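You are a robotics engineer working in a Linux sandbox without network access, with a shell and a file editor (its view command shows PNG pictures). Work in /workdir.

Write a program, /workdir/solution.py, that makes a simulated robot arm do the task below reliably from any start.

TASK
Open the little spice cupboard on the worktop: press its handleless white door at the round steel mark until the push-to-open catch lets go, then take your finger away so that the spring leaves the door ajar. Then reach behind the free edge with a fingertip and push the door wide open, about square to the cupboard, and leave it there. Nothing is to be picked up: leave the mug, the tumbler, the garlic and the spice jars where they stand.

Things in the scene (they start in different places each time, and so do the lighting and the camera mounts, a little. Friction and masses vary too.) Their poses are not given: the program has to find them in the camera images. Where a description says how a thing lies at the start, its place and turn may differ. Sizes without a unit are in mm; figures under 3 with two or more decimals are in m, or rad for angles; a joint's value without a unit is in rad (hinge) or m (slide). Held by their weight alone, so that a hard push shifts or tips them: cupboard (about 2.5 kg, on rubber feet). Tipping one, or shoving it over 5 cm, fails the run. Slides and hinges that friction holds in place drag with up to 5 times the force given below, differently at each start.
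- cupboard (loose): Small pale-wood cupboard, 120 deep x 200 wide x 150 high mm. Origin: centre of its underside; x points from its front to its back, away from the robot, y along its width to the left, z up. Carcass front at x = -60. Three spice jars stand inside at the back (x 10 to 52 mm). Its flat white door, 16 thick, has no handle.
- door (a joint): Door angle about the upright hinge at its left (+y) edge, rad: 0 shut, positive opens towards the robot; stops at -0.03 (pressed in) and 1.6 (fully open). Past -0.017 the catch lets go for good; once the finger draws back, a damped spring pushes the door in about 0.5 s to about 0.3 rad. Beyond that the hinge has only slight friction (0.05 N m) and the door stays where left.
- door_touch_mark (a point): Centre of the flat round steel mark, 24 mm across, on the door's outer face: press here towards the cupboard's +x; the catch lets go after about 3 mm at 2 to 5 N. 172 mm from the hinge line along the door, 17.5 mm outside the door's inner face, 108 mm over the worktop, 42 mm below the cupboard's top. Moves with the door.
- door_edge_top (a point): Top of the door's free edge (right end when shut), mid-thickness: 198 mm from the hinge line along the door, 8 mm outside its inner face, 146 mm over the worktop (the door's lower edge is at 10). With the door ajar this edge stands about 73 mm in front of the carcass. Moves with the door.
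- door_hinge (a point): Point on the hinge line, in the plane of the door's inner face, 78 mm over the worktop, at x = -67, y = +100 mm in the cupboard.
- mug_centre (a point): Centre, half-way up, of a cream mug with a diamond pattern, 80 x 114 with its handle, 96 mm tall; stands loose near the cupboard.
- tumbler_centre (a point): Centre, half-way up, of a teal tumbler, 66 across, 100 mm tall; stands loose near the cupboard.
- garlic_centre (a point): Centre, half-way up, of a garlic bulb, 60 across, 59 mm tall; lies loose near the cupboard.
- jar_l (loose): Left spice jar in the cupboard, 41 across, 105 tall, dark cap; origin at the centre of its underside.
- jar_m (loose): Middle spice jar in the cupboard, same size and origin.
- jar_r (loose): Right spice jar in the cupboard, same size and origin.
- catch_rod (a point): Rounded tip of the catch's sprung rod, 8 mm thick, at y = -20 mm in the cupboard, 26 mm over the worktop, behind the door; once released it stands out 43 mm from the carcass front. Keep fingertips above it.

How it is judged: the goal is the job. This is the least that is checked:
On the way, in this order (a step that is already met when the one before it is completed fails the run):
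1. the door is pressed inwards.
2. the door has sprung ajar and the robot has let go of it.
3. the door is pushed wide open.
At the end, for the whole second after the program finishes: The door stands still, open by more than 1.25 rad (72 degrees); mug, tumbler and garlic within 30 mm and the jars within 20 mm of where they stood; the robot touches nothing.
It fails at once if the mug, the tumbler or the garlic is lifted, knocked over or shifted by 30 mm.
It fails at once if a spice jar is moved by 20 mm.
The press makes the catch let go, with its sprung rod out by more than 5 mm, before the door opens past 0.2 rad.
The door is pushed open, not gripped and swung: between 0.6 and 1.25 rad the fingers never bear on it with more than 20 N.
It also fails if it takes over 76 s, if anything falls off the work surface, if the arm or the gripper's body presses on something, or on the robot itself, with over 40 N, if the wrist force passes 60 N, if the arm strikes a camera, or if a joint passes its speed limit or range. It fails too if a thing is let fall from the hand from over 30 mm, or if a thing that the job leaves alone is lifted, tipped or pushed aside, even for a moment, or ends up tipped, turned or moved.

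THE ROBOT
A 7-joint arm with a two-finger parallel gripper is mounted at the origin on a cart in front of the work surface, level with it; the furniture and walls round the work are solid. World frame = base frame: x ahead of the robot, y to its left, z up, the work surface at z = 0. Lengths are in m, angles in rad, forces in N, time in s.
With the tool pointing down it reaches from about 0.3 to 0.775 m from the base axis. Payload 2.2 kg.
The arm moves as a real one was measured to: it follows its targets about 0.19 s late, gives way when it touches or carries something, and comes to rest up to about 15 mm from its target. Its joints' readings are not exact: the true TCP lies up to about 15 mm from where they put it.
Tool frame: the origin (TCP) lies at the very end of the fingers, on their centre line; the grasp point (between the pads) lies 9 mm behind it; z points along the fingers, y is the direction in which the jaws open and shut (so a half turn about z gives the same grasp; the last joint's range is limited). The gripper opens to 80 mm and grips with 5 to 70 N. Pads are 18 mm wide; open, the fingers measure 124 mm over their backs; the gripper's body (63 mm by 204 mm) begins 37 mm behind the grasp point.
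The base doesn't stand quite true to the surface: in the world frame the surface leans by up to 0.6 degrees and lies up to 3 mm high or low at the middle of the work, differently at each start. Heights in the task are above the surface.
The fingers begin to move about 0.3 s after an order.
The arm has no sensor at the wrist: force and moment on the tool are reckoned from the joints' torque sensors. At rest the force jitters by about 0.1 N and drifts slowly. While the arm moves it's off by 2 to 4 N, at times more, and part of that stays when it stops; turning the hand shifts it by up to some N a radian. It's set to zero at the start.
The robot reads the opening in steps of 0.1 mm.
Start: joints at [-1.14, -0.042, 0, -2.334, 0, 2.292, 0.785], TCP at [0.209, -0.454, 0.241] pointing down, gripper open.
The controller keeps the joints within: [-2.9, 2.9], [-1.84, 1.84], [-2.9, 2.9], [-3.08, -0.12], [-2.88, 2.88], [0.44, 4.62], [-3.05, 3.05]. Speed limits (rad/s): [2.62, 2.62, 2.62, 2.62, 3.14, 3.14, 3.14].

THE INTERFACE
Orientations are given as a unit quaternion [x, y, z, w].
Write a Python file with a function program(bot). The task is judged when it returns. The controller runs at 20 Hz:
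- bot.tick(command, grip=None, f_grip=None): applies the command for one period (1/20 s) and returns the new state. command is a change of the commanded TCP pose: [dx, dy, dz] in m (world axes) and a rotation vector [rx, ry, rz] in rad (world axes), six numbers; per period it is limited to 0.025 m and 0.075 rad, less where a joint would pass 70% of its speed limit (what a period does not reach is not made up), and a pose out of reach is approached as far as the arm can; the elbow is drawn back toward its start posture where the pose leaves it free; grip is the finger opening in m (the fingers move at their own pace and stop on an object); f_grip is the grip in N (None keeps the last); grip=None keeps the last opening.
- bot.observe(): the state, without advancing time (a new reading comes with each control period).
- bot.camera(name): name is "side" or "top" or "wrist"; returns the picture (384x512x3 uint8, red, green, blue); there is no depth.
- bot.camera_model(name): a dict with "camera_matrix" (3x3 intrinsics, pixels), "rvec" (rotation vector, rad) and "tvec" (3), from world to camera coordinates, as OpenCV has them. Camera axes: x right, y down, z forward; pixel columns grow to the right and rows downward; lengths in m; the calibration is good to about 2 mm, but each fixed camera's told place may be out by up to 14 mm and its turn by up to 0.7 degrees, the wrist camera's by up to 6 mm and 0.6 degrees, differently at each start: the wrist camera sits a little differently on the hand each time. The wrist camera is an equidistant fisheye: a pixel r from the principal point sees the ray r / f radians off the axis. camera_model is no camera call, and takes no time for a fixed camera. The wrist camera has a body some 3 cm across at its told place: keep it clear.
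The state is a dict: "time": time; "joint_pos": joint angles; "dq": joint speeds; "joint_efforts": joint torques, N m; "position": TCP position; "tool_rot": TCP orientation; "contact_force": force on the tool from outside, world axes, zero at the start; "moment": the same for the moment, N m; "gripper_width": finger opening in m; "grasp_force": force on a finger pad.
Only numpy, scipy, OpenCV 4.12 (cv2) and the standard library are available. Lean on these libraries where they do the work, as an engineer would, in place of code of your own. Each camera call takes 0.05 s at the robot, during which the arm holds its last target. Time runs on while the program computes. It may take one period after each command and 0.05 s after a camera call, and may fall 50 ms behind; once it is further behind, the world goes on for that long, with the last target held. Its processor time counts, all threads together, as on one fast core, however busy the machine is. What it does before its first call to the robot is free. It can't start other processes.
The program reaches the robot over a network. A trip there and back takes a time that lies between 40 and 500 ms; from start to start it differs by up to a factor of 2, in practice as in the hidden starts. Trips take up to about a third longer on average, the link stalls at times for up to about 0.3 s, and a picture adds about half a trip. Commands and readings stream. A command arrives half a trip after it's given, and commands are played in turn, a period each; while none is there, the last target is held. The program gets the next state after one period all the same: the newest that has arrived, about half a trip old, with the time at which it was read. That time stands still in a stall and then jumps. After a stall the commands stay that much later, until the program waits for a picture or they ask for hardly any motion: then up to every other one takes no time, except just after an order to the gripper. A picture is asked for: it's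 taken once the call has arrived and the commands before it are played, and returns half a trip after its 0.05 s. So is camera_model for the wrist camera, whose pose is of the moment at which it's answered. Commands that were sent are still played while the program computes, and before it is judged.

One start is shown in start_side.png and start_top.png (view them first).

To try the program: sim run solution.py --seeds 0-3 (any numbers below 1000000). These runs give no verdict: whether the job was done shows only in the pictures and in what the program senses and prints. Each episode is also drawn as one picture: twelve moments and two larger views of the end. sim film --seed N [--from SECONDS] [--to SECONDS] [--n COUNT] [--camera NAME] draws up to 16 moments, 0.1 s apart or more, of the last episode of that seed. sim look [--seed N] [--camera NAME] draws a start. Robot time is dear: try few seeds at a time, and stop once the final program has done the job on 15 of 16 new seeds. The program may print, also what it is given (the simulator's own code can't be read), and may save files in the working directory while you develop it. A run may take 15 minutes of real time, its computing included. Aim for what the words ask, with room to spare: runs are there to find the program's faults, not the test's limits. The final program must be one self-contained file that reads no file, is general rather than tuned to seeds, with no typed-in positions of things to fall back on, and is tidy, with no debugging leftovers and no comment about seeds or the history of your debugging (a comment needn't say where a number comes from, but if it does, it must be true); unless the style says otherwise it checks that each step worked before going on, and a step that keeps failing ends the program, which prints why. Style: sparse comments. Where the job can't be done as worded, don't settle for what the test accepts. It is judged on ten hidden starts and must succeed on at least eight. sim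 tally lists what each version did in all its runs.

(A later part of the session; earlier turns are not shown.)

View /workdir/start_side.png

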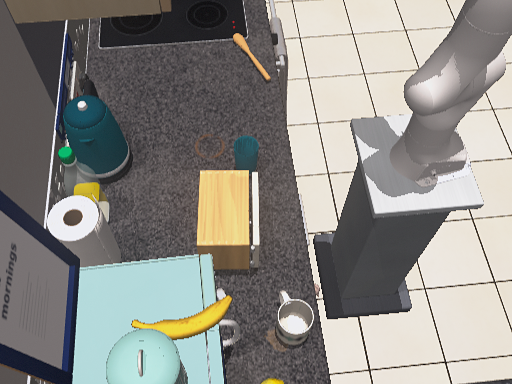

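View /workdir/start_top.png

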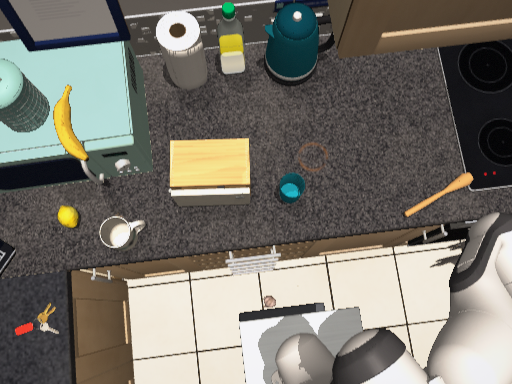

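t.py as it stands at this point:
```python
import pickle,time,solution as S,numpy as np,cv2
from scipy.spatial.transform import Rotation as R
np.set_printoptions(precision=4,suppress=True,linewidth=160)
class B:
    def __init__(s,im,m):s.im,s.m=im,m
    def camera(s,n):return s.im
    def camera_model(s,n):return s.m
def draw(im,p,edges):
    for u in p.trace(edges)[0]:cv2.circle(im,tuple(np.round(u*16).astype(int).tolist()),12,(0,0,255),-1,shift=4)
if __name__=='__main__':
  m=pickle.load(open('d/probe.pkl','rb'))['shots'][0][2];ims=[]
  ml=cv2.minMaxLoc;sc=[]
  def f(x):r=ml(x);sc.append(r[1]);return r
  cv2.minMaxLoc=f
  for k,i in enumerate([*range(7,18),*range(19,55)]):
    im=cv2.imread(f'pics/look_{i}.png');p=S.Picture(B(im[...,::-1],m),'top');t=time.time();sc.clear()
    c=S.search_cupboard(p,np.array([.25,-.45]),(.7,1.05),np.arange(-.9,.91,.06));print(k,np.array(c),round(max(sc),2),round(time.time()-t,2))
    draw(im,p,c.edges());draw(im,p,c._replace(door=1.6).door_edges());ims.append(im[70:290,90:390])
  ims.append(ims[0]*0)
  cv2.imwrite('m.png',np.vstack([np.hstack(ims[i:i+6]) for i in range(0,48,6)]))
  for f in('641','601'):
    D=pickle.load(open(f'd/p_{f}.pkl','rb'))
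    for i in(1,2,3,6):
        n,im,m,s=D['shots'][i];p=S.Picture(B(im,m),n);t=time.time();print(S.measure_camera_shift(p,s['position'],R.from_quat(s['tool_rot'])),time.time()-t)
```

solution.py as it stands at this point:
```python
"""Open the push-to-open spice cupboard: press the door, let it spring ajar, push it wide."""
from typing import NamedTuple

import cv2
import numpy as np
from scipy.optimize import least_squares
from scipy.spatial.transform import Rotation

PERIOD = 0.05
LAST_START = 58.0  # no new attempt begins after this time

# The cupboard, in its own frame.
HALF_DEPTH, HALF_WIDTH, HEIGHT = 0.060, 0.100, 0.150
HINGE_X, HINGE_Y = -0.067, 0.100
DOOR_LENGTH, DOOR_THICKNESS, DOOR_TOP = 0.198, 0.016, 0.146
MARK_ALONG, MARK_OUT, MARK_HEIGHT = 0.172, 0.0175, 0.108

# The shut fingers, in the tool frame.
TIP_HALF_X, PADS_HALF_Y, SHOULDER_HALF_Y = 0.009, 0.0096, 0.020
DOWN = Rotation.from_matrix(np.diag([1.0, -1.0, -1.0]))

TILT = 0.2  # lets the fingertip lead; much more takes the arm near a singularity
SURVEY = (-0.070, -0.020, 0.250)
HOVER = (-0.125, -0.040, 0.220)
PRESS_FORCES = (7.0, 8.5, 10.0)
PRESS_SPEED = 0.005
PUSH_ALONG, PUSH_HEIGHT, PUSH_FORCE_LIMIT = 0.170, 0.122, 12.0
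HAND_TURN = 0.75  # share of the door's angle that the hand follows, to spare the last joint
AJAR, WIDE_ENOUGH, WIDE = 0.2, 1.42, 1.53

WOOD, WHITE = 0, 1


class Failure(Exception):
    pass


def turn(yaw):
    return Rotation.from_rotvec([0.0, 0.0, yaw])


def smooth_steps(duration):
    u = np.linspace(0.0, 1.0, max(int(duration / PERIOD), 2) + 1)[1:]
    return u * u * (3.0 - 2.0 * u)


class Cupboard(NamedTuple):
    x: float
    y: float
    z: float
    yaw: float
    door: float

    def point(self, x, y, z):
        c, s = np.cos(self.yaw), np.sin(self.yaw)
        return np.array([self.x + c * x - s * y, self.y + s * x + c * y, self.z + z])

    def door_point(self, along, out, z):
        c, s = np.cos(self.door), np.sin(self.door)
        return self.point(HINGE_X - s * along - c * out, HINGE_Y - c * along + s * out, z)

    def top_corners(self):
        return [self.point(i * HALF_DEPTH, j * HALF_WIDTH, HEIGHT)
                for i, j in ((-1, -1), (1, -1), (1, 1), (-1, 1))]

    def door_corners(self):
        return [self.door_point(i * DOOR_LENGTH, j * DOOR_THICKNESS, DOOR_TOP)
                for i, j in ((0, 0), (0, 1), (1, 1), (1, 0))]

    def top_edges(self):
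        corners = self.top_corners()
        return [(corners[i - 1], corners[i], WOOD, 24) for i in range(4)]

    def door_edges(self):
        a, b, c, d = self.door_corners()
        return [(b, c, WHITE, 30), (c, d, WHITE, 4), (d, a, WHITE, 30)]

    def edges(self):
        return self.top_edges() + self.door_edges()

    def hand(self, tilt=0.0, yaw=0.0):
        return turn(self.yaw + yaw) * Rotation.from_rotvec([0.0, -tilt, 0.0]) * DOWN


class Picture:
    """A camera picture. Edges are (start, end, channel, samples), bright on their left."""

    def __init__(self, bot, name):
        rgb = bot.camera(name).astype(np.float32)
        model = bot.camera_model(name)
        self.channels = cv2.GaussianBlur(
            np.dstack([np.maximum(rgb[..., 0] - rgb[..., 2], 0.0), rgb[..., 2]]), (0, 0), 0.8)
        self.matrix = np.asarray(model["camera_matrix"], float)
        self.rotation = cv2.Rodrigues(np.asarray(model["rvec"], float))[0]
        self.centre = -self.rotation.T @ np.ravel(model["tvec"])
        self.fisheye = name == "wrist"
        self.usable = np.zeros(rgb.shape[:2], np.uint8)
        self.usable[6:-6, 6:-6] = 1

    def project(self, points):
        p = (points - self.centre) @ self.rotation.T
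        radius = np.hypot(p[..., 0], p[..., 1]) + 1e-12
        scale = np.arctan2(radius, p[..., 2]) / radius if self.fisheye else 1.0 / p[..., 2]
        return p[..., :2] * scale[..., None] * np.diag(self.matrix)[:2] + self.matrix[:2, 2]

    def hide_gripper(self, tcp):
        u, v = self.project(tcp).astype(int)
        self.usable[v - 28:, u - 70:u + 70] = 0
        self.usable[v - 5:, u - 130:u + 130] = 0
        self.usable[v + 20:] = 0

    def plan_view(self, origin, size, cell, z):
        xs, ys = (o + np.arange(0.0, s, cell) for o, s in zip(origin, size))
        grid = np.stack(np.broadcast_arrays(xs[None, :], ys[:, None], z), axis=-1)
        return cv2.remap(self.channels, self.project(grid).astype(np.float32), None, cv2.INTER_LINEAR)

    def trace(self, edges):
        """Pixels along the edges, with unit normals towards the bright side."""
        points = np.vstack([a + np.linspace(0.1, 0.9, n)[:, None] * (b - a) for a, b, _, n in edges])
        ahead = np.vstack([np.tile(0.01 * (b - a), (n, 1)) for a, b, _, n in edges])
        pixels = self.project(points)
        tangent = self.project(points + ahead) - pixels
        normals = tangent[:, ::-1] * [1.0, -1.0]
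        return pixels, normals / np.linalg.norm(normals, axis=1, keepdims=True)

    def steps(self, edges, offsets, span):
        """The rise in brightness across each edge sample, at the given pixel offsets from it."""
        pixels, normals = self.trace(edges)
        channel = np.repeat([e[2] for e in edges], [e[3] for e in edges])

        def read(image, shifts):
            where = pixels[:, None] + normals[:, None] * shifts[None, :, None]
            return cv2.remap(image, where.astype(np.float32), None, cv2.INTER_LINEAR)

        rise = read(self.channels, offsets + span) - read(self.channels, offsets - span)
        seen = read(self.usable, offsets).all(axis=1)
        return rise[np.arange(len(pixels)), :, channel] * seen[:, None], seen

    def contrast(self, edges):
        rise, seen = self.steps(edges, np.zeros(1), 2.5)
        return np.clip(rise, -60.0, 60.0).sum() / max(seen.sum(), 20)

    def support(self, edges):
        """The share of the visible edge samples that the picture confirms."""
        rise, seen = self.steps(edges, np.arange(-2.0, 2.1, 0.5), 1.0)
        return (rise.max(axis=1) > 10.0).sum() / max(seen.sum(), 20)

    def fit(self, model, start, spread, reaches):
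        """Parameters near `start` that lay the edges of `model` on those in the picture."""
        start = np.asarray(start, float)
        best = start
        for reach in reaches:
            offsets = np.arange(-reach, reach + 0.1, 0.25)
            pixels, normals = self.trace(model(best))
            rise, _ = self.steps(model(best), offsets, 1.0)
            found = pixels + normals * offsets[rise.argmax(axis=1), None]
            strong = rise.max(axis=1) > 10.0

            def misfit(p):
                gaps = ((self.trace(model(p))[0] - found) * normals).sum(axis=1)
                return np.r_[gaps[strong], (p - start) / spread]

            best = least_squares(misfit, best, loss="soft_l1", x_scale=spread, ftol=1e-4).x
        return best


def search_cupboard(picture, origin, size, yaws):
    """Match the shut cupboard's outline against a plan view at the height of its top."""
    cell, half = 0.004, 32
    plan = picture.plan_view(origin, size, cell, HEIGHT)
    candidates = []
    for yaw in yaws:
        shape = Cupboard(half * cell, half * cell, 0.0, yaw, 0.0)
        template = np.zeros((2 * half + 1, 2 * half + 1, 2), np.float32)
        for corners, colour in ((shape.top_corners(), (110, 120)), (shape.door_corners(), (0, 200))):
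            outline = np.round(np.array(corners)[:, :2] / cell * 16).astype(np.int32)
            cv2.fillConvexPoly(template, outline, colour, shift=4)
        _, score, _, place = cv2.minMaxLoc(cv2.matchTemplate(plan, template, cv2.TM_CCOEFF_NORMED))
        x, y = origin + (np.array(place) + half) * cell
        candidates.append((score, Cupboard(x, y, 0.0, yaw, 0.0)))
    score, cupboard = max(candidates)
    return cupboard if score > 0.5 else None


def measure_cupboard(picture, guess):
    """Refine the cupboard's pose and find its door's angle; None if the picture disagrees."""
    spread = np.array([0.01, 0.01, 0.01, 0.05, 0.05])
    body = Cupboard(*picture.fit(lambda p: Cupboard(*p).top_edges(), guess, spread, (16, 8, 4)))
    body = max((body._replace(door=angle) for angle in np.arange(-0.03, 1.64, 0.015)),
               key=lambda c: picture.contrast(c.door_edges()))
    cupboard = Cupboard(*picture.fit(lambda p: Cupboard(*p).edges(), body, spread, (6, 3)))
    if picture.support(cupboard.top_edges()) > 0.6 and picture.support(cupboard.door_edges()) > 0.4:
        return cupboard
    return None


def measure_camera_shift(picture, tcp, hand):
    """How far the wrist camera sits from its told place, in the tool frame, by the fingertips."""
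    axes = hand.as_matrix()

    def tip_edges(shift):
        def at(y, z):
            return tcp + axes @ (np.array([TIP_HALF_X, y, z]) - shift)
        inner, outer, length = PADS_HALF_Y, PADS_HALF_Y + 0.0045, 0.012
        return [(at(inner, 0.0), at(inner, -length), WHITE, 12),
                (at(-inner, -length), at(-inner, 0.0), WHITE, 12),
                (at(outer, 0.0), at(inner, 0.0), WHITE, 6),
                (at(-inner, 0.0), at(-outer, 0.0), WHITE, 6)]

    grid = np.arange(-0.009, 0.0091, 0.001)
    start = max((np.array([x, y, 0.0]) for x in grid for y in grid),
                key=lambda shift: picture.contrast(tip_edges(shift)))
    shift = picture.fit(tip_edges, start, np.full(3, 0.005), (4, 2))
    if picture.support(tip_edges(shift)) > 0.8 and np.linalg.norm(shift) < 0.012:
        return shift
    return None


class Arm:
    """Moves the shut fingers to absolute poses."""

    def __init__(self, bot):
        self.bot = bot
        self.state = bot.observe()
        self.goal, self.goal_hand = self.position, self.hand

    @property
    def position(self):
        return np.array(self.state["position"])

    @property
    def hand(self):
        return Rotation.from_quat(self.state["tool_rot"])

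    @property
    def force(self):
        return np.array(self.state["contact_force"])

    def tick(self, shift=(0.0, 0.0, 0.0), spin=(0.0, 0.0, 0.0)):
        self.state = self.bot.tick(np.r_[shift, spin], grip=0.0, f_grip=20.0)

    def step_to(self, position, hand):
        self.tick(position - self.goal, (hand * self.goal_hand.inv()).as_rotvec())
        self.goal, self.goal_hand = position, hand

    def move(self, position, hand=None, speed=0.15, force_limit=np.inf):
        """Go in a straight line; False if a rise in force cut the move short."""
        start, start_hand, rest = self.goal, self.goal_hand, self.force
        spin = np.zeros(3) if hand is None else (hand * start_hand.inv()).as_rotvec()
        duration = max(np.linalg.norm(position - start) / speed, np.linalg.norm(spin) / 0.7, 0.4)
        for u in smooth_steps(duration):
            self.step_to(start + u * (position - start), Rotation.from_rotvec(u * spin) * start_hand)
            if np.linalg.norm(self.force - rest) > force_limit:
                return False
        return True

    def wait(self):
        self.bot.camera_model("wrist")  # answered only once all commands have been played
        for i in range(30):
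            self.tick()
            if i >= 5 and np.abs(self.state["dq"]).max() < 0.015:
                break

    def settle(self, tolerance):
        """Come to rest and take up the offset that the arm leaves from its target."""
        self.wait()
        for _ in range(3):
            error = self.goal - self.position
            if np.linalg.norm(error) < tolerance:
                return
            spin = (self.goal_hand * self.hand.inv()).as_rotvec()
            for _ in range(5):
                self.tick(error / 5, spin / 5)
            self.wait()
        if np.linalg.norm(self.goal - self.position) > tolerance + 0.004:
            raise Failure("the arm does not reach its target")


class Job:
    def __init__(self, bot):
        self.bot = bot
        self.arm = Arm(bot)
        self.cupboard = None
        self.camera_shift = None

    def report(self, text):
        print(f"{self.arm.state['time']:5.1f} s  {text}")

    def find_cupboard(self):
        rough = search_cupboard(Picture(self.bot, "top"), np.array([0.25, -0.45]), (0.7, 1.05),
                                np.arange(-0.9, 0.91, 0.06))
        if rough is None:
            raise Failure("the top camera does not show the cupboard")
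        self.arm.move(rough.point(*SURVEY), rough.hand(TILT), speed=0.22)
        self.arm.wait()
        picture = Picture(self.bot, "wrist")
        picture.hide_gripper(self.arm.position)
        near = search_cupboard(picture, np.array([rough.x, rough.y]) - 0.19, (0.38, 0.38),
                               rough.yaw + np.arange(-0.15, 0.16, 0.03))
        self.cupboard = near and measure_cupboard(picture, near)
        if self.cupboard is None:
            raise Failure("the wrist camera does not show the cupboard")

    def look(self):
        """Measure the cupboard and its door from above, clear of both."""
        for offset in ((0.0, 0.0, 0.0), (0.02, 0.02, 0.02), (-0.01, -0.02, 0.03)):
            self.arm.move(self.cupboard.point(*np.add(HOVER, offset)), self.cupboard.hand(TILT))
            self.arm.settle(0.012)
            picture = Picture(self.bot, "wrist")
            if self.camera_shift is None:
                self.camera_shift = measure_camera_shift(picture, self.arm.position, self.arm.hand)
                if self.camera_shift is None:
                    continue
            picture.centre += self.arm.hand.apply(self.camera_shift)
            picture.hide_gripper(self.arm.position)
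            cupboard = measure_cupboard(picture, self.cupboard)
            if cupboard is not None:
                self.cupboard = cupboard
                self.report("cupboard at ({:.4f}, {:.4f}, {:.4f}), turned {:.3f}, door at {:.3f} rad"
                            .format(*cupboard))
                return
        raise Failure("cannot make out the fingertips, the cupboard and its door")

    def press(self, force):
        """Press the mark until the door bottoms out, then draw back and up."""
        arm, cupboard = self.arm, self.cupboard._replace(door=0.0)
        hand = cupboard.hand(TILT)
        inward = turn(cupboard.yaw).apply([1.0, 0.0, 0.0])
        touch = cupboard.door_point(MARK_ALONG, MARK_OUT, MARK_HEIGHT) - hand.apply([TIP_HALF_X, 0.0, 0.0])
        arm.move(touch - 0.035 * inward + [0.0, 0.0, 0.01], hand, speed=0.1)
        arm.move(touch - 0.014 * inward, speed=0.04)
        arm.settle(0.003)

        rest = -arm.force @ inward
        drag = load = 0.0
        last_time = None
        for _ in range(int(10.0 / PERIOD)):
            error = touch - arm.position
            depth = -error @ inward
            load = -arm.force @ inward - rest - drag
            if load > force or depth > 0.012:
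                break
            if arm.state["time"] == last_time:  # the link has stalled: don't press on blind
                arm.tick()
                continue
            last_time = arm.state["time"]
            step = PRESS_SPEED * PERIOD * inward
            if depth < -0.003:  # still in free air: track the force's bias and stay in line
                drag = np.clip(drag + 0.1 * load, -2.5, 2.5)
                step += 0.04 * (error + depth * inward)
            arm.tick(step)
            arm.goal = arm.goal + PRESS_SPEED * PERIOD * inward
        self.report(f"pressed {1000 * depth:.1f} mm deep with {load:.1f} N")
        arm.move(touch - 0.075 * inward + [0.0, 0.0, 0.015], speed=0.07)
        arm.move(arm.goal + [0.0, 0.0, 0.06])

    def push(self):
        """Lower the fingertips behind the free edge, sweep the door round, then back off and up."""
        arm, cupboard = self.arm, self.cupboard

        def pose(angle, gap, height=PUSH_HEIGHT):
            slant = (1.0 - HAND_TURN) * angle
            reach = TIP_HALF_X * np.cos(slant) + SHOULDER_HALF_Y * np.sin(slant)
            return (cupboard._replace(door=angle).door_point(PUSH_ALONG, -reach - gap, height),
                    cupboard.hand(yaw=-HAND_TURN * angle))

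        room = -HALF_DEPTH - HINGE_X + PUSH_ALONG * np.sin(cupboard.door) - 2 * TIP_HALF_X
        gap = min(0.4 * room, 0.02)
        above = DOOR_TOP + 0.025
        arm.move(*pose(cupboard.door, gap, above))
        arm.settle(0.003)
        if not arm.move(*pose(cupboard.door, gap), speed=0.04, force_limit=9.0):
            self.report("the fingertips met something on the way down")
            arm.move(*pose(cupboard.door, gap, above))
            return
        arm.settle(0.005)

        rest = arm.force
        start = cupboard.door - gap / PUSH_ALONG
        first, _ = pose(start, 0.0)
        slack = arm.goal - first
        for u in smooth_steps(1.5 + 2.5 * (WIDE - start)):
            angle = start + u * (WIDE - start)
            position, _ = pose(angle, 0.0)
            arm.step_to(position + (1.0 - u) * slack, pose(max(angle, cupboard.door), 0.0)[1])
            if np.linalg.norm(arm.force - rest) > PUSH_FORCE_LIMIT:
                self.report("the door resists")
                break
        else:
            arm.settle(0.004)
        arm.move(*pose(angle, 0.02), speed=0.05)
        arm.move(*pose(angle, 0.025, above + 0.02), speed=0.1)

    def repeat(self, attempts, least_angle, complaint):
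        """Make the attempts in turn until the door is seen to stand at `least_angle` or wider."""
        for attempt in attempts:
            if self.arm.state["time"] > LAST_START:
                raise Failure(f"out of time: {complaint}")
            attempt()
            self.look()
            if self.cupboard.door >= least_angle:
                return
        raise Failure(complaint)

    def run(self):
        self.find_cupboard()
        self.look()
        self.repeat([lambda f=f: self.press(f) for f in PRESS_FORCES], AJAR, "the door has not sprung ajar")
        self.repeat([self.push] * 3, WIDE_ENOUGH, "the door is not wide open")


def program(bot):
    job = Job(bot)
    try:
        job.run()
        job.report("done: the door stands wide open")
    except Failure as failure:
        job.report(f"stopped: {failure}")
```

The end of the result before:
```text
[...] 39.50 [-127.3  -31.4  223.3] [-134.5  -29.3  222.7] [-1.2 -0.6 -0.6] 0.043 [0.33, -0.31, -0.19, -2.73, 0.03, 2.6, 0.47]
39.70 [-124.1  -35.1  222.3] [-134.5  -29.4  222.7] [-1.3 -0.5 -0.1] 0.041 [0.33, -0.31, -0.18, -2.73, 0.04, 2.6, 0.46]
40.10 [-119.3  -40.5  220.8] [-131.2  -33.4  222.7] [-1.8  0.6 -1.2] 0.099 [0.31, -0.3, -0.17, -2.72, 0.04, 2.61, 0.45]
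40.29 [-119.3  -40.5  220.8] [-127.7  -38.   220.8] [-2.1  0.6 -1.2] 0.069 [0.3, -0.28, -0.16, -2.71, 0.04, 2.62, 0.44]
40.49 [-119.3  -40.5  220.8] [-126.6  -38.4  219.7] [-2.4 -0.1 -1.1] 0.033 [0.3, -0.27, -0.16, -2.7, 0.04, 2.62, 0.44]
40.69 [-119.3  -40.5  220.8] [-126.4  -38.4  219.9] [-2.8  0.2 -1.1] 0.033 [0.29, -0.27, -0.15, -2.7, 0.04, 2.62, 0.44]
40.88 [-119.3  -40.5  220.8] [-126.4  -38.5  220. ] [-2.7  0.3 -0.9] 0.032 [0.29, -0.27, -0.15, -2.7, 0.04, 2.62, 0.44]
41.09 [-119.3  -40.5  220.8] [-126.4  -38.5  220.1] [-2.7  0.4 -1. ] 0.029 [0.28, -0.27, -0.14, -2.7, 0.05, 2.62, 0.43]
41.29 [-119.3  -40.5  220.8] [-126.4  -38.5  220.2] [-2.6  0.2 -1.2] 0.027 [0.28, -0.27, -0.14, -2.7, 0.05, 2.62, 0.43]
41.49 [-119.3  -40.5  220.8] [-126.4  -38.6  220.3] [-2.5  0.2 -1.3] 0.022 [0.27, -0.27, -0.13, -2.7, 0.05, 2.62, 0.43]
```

```bash
cd /workdir; python3 - <<'E'
s=open('solution.py').read()
def rep(a,b):
    global s
    assert s.count(a)==1,a
    s=s.replace(a,b)
rep('''SURVEY = (-0.070, -0.020, 0.250)
HOVER = (-0.125, -0.040, 0.220)
''','''SURVEY = (-0.060, -0.010, 0.260)
LOOKOUT = (-0.102, -0.020, 0.245)  # from here every visible edge of the top is an outline
''')
rep("0.170, 0.122, 12.0\n","0.170, 0.125, 12.0\nNEAREST_REACH = 0.32\n")
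rep("0.2, 1.42, 1.53","0.15, 1.42, 1.53")
rep('''        rgb = bot.camera(name).astype(np.float32)
        model = bot.camera_model(name)
        self.channels = cv2.GaussianBlur(
            np.dstack([np.maximum(rgb[..., 0] - rgb[..., 2], 0.0), rgb[..., 2]]), (0, 0), 0.8)
''','''        rgb = bot.camera(name).astype(np.float32)
        model = bot.camera_model(name)
        red, _, blue = cv2.split(np.log(rgb + 15.0))  # ratios survive shadows
        self.channels = cv2.GaussianBlur(
            np.dstack([np.clip(200.0 * (red - blue), 0.0, 130.0), 100.0 * blue - 400.0]), (0, 0), 0.8)
''')
rep("(110, 120)","(90, 80)");rep("(0, 200)","(0, 130)")
rep('''    def support(self, edges):
        """The share of the visible edge samples that the picture confirms."""
        rise, seen = self.steps(edges, np.arange(-2.0, 2.1, 0.5), 1.0)
        return (rise.max(axis=1) > 10.0).sum() / max(seen.sum(), 20)

''','')
rep("strong = rise.max(axis=1) > 10.0","strong = rise.max(axis=1) > 20.0")
rep("picture.support(cupboard.top_edges()) > 0.6 and picture.support(cupboard.door_edges()) > 0.4","picture.contrast(cupboard.top_edges()) > 30.0 and picture.contrast(cupboard.door_edges()) > 12.0")
rep("picture.support(tip_edges(shift)) > 0.8","picture.contrast(tip_edges(shift)) > 25.0")
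rep('''                (at(-inner, 0.0), at(-outer, 0.0), WHITE, 6)]''','''                (at(-inner, 0.0), at(-outer, 0.0), WHITE, 6),
                (at(-inner, 0.0), at(inner, 0.0), WHITE, 12)]''')
rep('''        for i in range(30):
            self.tick()
            if i >= 5 and np.abs(self.state["dq"]).max() < 0.015:
                break
''','''        trail = []
        for _ in range(30):
            self.tick()
            if not trail or self.state["time"] > trail[-1][0]:
                trail.append((self.state["time"], self.position))
            if len(trail) > 5 and np.linalg.norm(trail[-1][1] - trail[-4][1]) < 0.0006:
                break
''')
rep('''        """Come to rest and take up the offset that the arm leaves from its target."""
''','''        """Come to rest and take up the arm's offset from its target; False if much of it stays."""
''')
rep("                return\n            spin","                return True\n            spin")
rep('''        if np.linalg.norm(self.goal - self.position) > tolerance + 0.004:
            raise Failure("the arm does not reach its target")
''','''        return np.linalg.norm(self.goal - self.position) < tolerance + 0.003
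''')
rep("for _ in range(3):\n            error","for _ in range(2):\n            error")
rep('''        for offset in ((0.0, 0.0, 0.0), (0.02, 0.02, 0.02), (-0.01, -0.02, 0.03)):
            self.arm.move(self.cupboard.point(*np.add(HOVER, offset)), self.cupboard.hand(TILT))
            self.arm.settle(0.012)
            picture = Picture(self.bot, "wrist")
''','''        for offset in ((0.0, 0.0, 0.0), (0.02, -0.03, 0.02), (0.01, 0.02, 0.05)):
            self.arm.move(self.cupboard.point(*np.add(LOOKOUT, offset)), self.cupboard.hand())
            self.arm.settle(0.012)
            picture = self.wrist_picture()
''')
rep('''        self.arm.wait()
        picture = Picture(self.bot, "wrist")
''','''        self.arm.wait()
        picture = self.wrist_picture()
''')
rep('''    def find_cupboard(self):''','''    def wrist_picture(self):
        picture = Picture(self.bot, "wrist")
        self.arm.state = self.bot.observe()
        return picture

    def find_cupboard(self):''')
rep('''        arm.move(touch - 0.035 * inward + [0.0, 0.0, 0.01], hand, speed=0.1)
        arm.move(touch - 0.014 * inward, speed=0.04)
        arm.settle(0.003)
''','''        arm.move(touch - 0.04 * inward + [0.0, 0.0, 0.08], hand)
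        arm.move(touch - 0.04 * inward + [0.0, 0.0, 0.01], speed=0.1)
        arm.move(touch - 0.014 * inward, speed=0.04)
        if not arm.settle(0.004):
            raise Failure("the fingertips do not reach the mark")
''')
rep('''        def pose(angle, gap, height=PUSH_HEIGHT):
            slant = (1.0 - HAND_TURN) * angle
            reach = TIP_HALF_X * np.cos(slant) + SHOULDER_HALF_Y * np.sin(slant)
            return (cupboard._replace(door=angle).door_point(PUSH_ALONG, -reach - gap, height),
''','''        wide = cupboard._replace(door=WIDE)
        last_along = PUSH_ALONG  # shortened where the sweep would end too near the robot's base
        while last_along > 0.12 and np.linalg.norm(wide.door_point(last_along, -0.015, 0.0)) < NEAREST_REACH:
            last_along -= 0.005

        def pose(angle, gap, height=PUSH_HEIGHT):
            along = np.interp(angle, (0.6, WIDE), (PUSH_ALONG, last_along))
            slant = (1.0 - HAND_TURN) * angle
            reach = TIP_HALF_X * np.cos(slant) + SHOULDER_HALF_Y * np.sin(slant)
            return (cupboard._replace(door=angle).door_point(along, -reach - gap, height),
''')
rep('''        arm.settle(0.003)
        if not arm.move''','''        if not arm.settle(0.004):
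            raise Failure("the fingertips do not reach the gap behind the door")
        if not arm.move''')
open('solution.py','w').write(s)
E
python3 t.py | cut -c1-80 | awk '{printf "%s | ", $0; if(NR%3==0)print ""}'
```

```text
0 [0.642 0.206 0.    0.06  0.   ] 0.88 0.18 | 1 [0.634 0.194 0.    0.06  0.   ] 0.89 0.21 | 2 [ 0.662  0.198  0.    -0.     0.   ] 0.89 0.22 | 
3 [0.542 0.17  0.    0.48  0.   ] 0.93 0.22 | 4 [ 0.662  0.15   0.    -0.     0.   ] 0.88 0.23 | 5 [0.59  0.166 0.    0.24  0.   ] 0.9 0.2 | 
6 [ 0.662  0.098  0.    -0.     0.   ] 0.9 0.19 | 7 [0.634 0.238 0.    0.24  0.   ] 0.91 0.21 | 8 [0.59  0.182 0.    0.12  0.   ] 0.89 0.19 | 
9 [0.598 0.178 0.    0.06  0.   ] 0.89 0.19 | 10 [ 0.602  0.042  0.    -0.12   0.   ] 0.88 0.22 | 11 [ 0.606  0.122  0.    -0.12   0.   ] 0.91 0.21 | 
12 [0.634 0.202 0.    0.06  0.   ] 0.89 0.18 | 13 [0.638 0.194 0.    0.18  0.   ] 0.9 0.19 | 14 [0.618 0.098 0.    0.18  0.   ] 0.86 0.19 | 
15 [ 0.626  0.146  0.    -0.24   0.   ] 0.92 0.15 | 16 [0.666 0.198 0.    0.36  0.   ] 0.89 0.16 | 17 [0.622 0.134 0.    0.24  0.   ] 0.91 0.18 | 
18 [ 0.57   0.134  0.    -0.     0.   ] 0.86 0.21 | 19 [ 0.626  0.194  0.    -0.06   0.   ] 0.87 0.17 | 20 [ 0.662  0.058  0.    -0.24   0.   ] 0.84 0.16 | 
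21 [0.69 0.21 0.   0.24 0.  ] 0.86 0.18 | 22 [ 0.526  0.002  0.    -0.24   0.   ] 0.89 0.17 | 23 [0.618 0.17  0.    0.18  0.   ] 0.86 0.16 | 
24 [ 0.566  0.002  0.    -0.3    0.   ] 0.9 0.2 | 25 [ 0.554 -0.014  0.    -0.3    0.   ] 0.87 0.17 | 26 [ 0.646  0.158  0.    -0.     0.   ] 0.88 0.21 | 
27 [ 0.574  0.098  0.    -0.12   0.   ] 0.88 0.17 | 28 [ 0.638  0.11   0.    -0.18   0.   ] 0.91 0.17 | 29 [0.606 0.186 0.    0.3   0.   ] 0.89 0.18 | 
30 [ 0.594  0.046  0.    -0.18   0.   ] 0.87 0.16 | 31 [0.65  0.198 0.    0.12  0.   ] 0.89 0.18 | 32 [0.606 0.114 0.    0.18  0.   ] 0.9 0.2 | 
33 [0.63  0.182 0.    0.12  0.   ] 0.89 0.19 | 34 [ 0.642  0.094  0.    -0.     0.   ] 0.92 0.16 | 35 [ 0.578  0.058  0.    -0.06   0.   ] 0.89 0.19 | 
36 [ 0.618  0.002  0.    -0.18   0.   ] 0.88 0.14 | 37 [ 0.594  0.074  0.    -0.     0.   ] 0.9 0.14 | 38 [ 0.646  0.158  0.    -0.     0.   ] 0.92 0.21 | 
39 [0.67  0.198 0.    0.06  0.   ] 0.87 0.17 | 40 [ 0.594  0.086  0.    -0.12   0.   ] 0.92 0.16 | 41 [ 0.634  0.15   0.    -0.     0.   ] 0.88 0.22 | 
42 [ 0.626  0.086  0.    -0.18   0.   ] 0.9 0.18 | 43 [ 0.658  0.07   0.    -0.     0.   ] 0.9 0.16 | 44 [0.67  0.194 0.    0.24  0.   ] 0.88 0.19 | 
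45 [0.578 0.126 0.    0.24  0.   ] 0.9 0.18 | 46 [0.598 0.114 0.    0.36  0.   ] 0.91 0.17 | [ 0.0045 -0.003   0.002 ] 0.1705949306488037 | 
[ 0.0046 -0.003   0.0019] 0.18276143074035645 | [ 0.0045 -0.003   0.0015] 0.19697237014770508 | [ 0.0047 -0.003   0.0015] 0.17220354080200195 | 
[-0.003  -0.0022 -0.0021] 0.20303750038146973 | [-0.003  -0.0023 -0.0021] 0.22731590270996094 | [-0.003  -0.0022 -0.0022] 0.1571660041809082 | 
[-0.003  -0.0022 -0.0029] 0.17768192291259766 |
```

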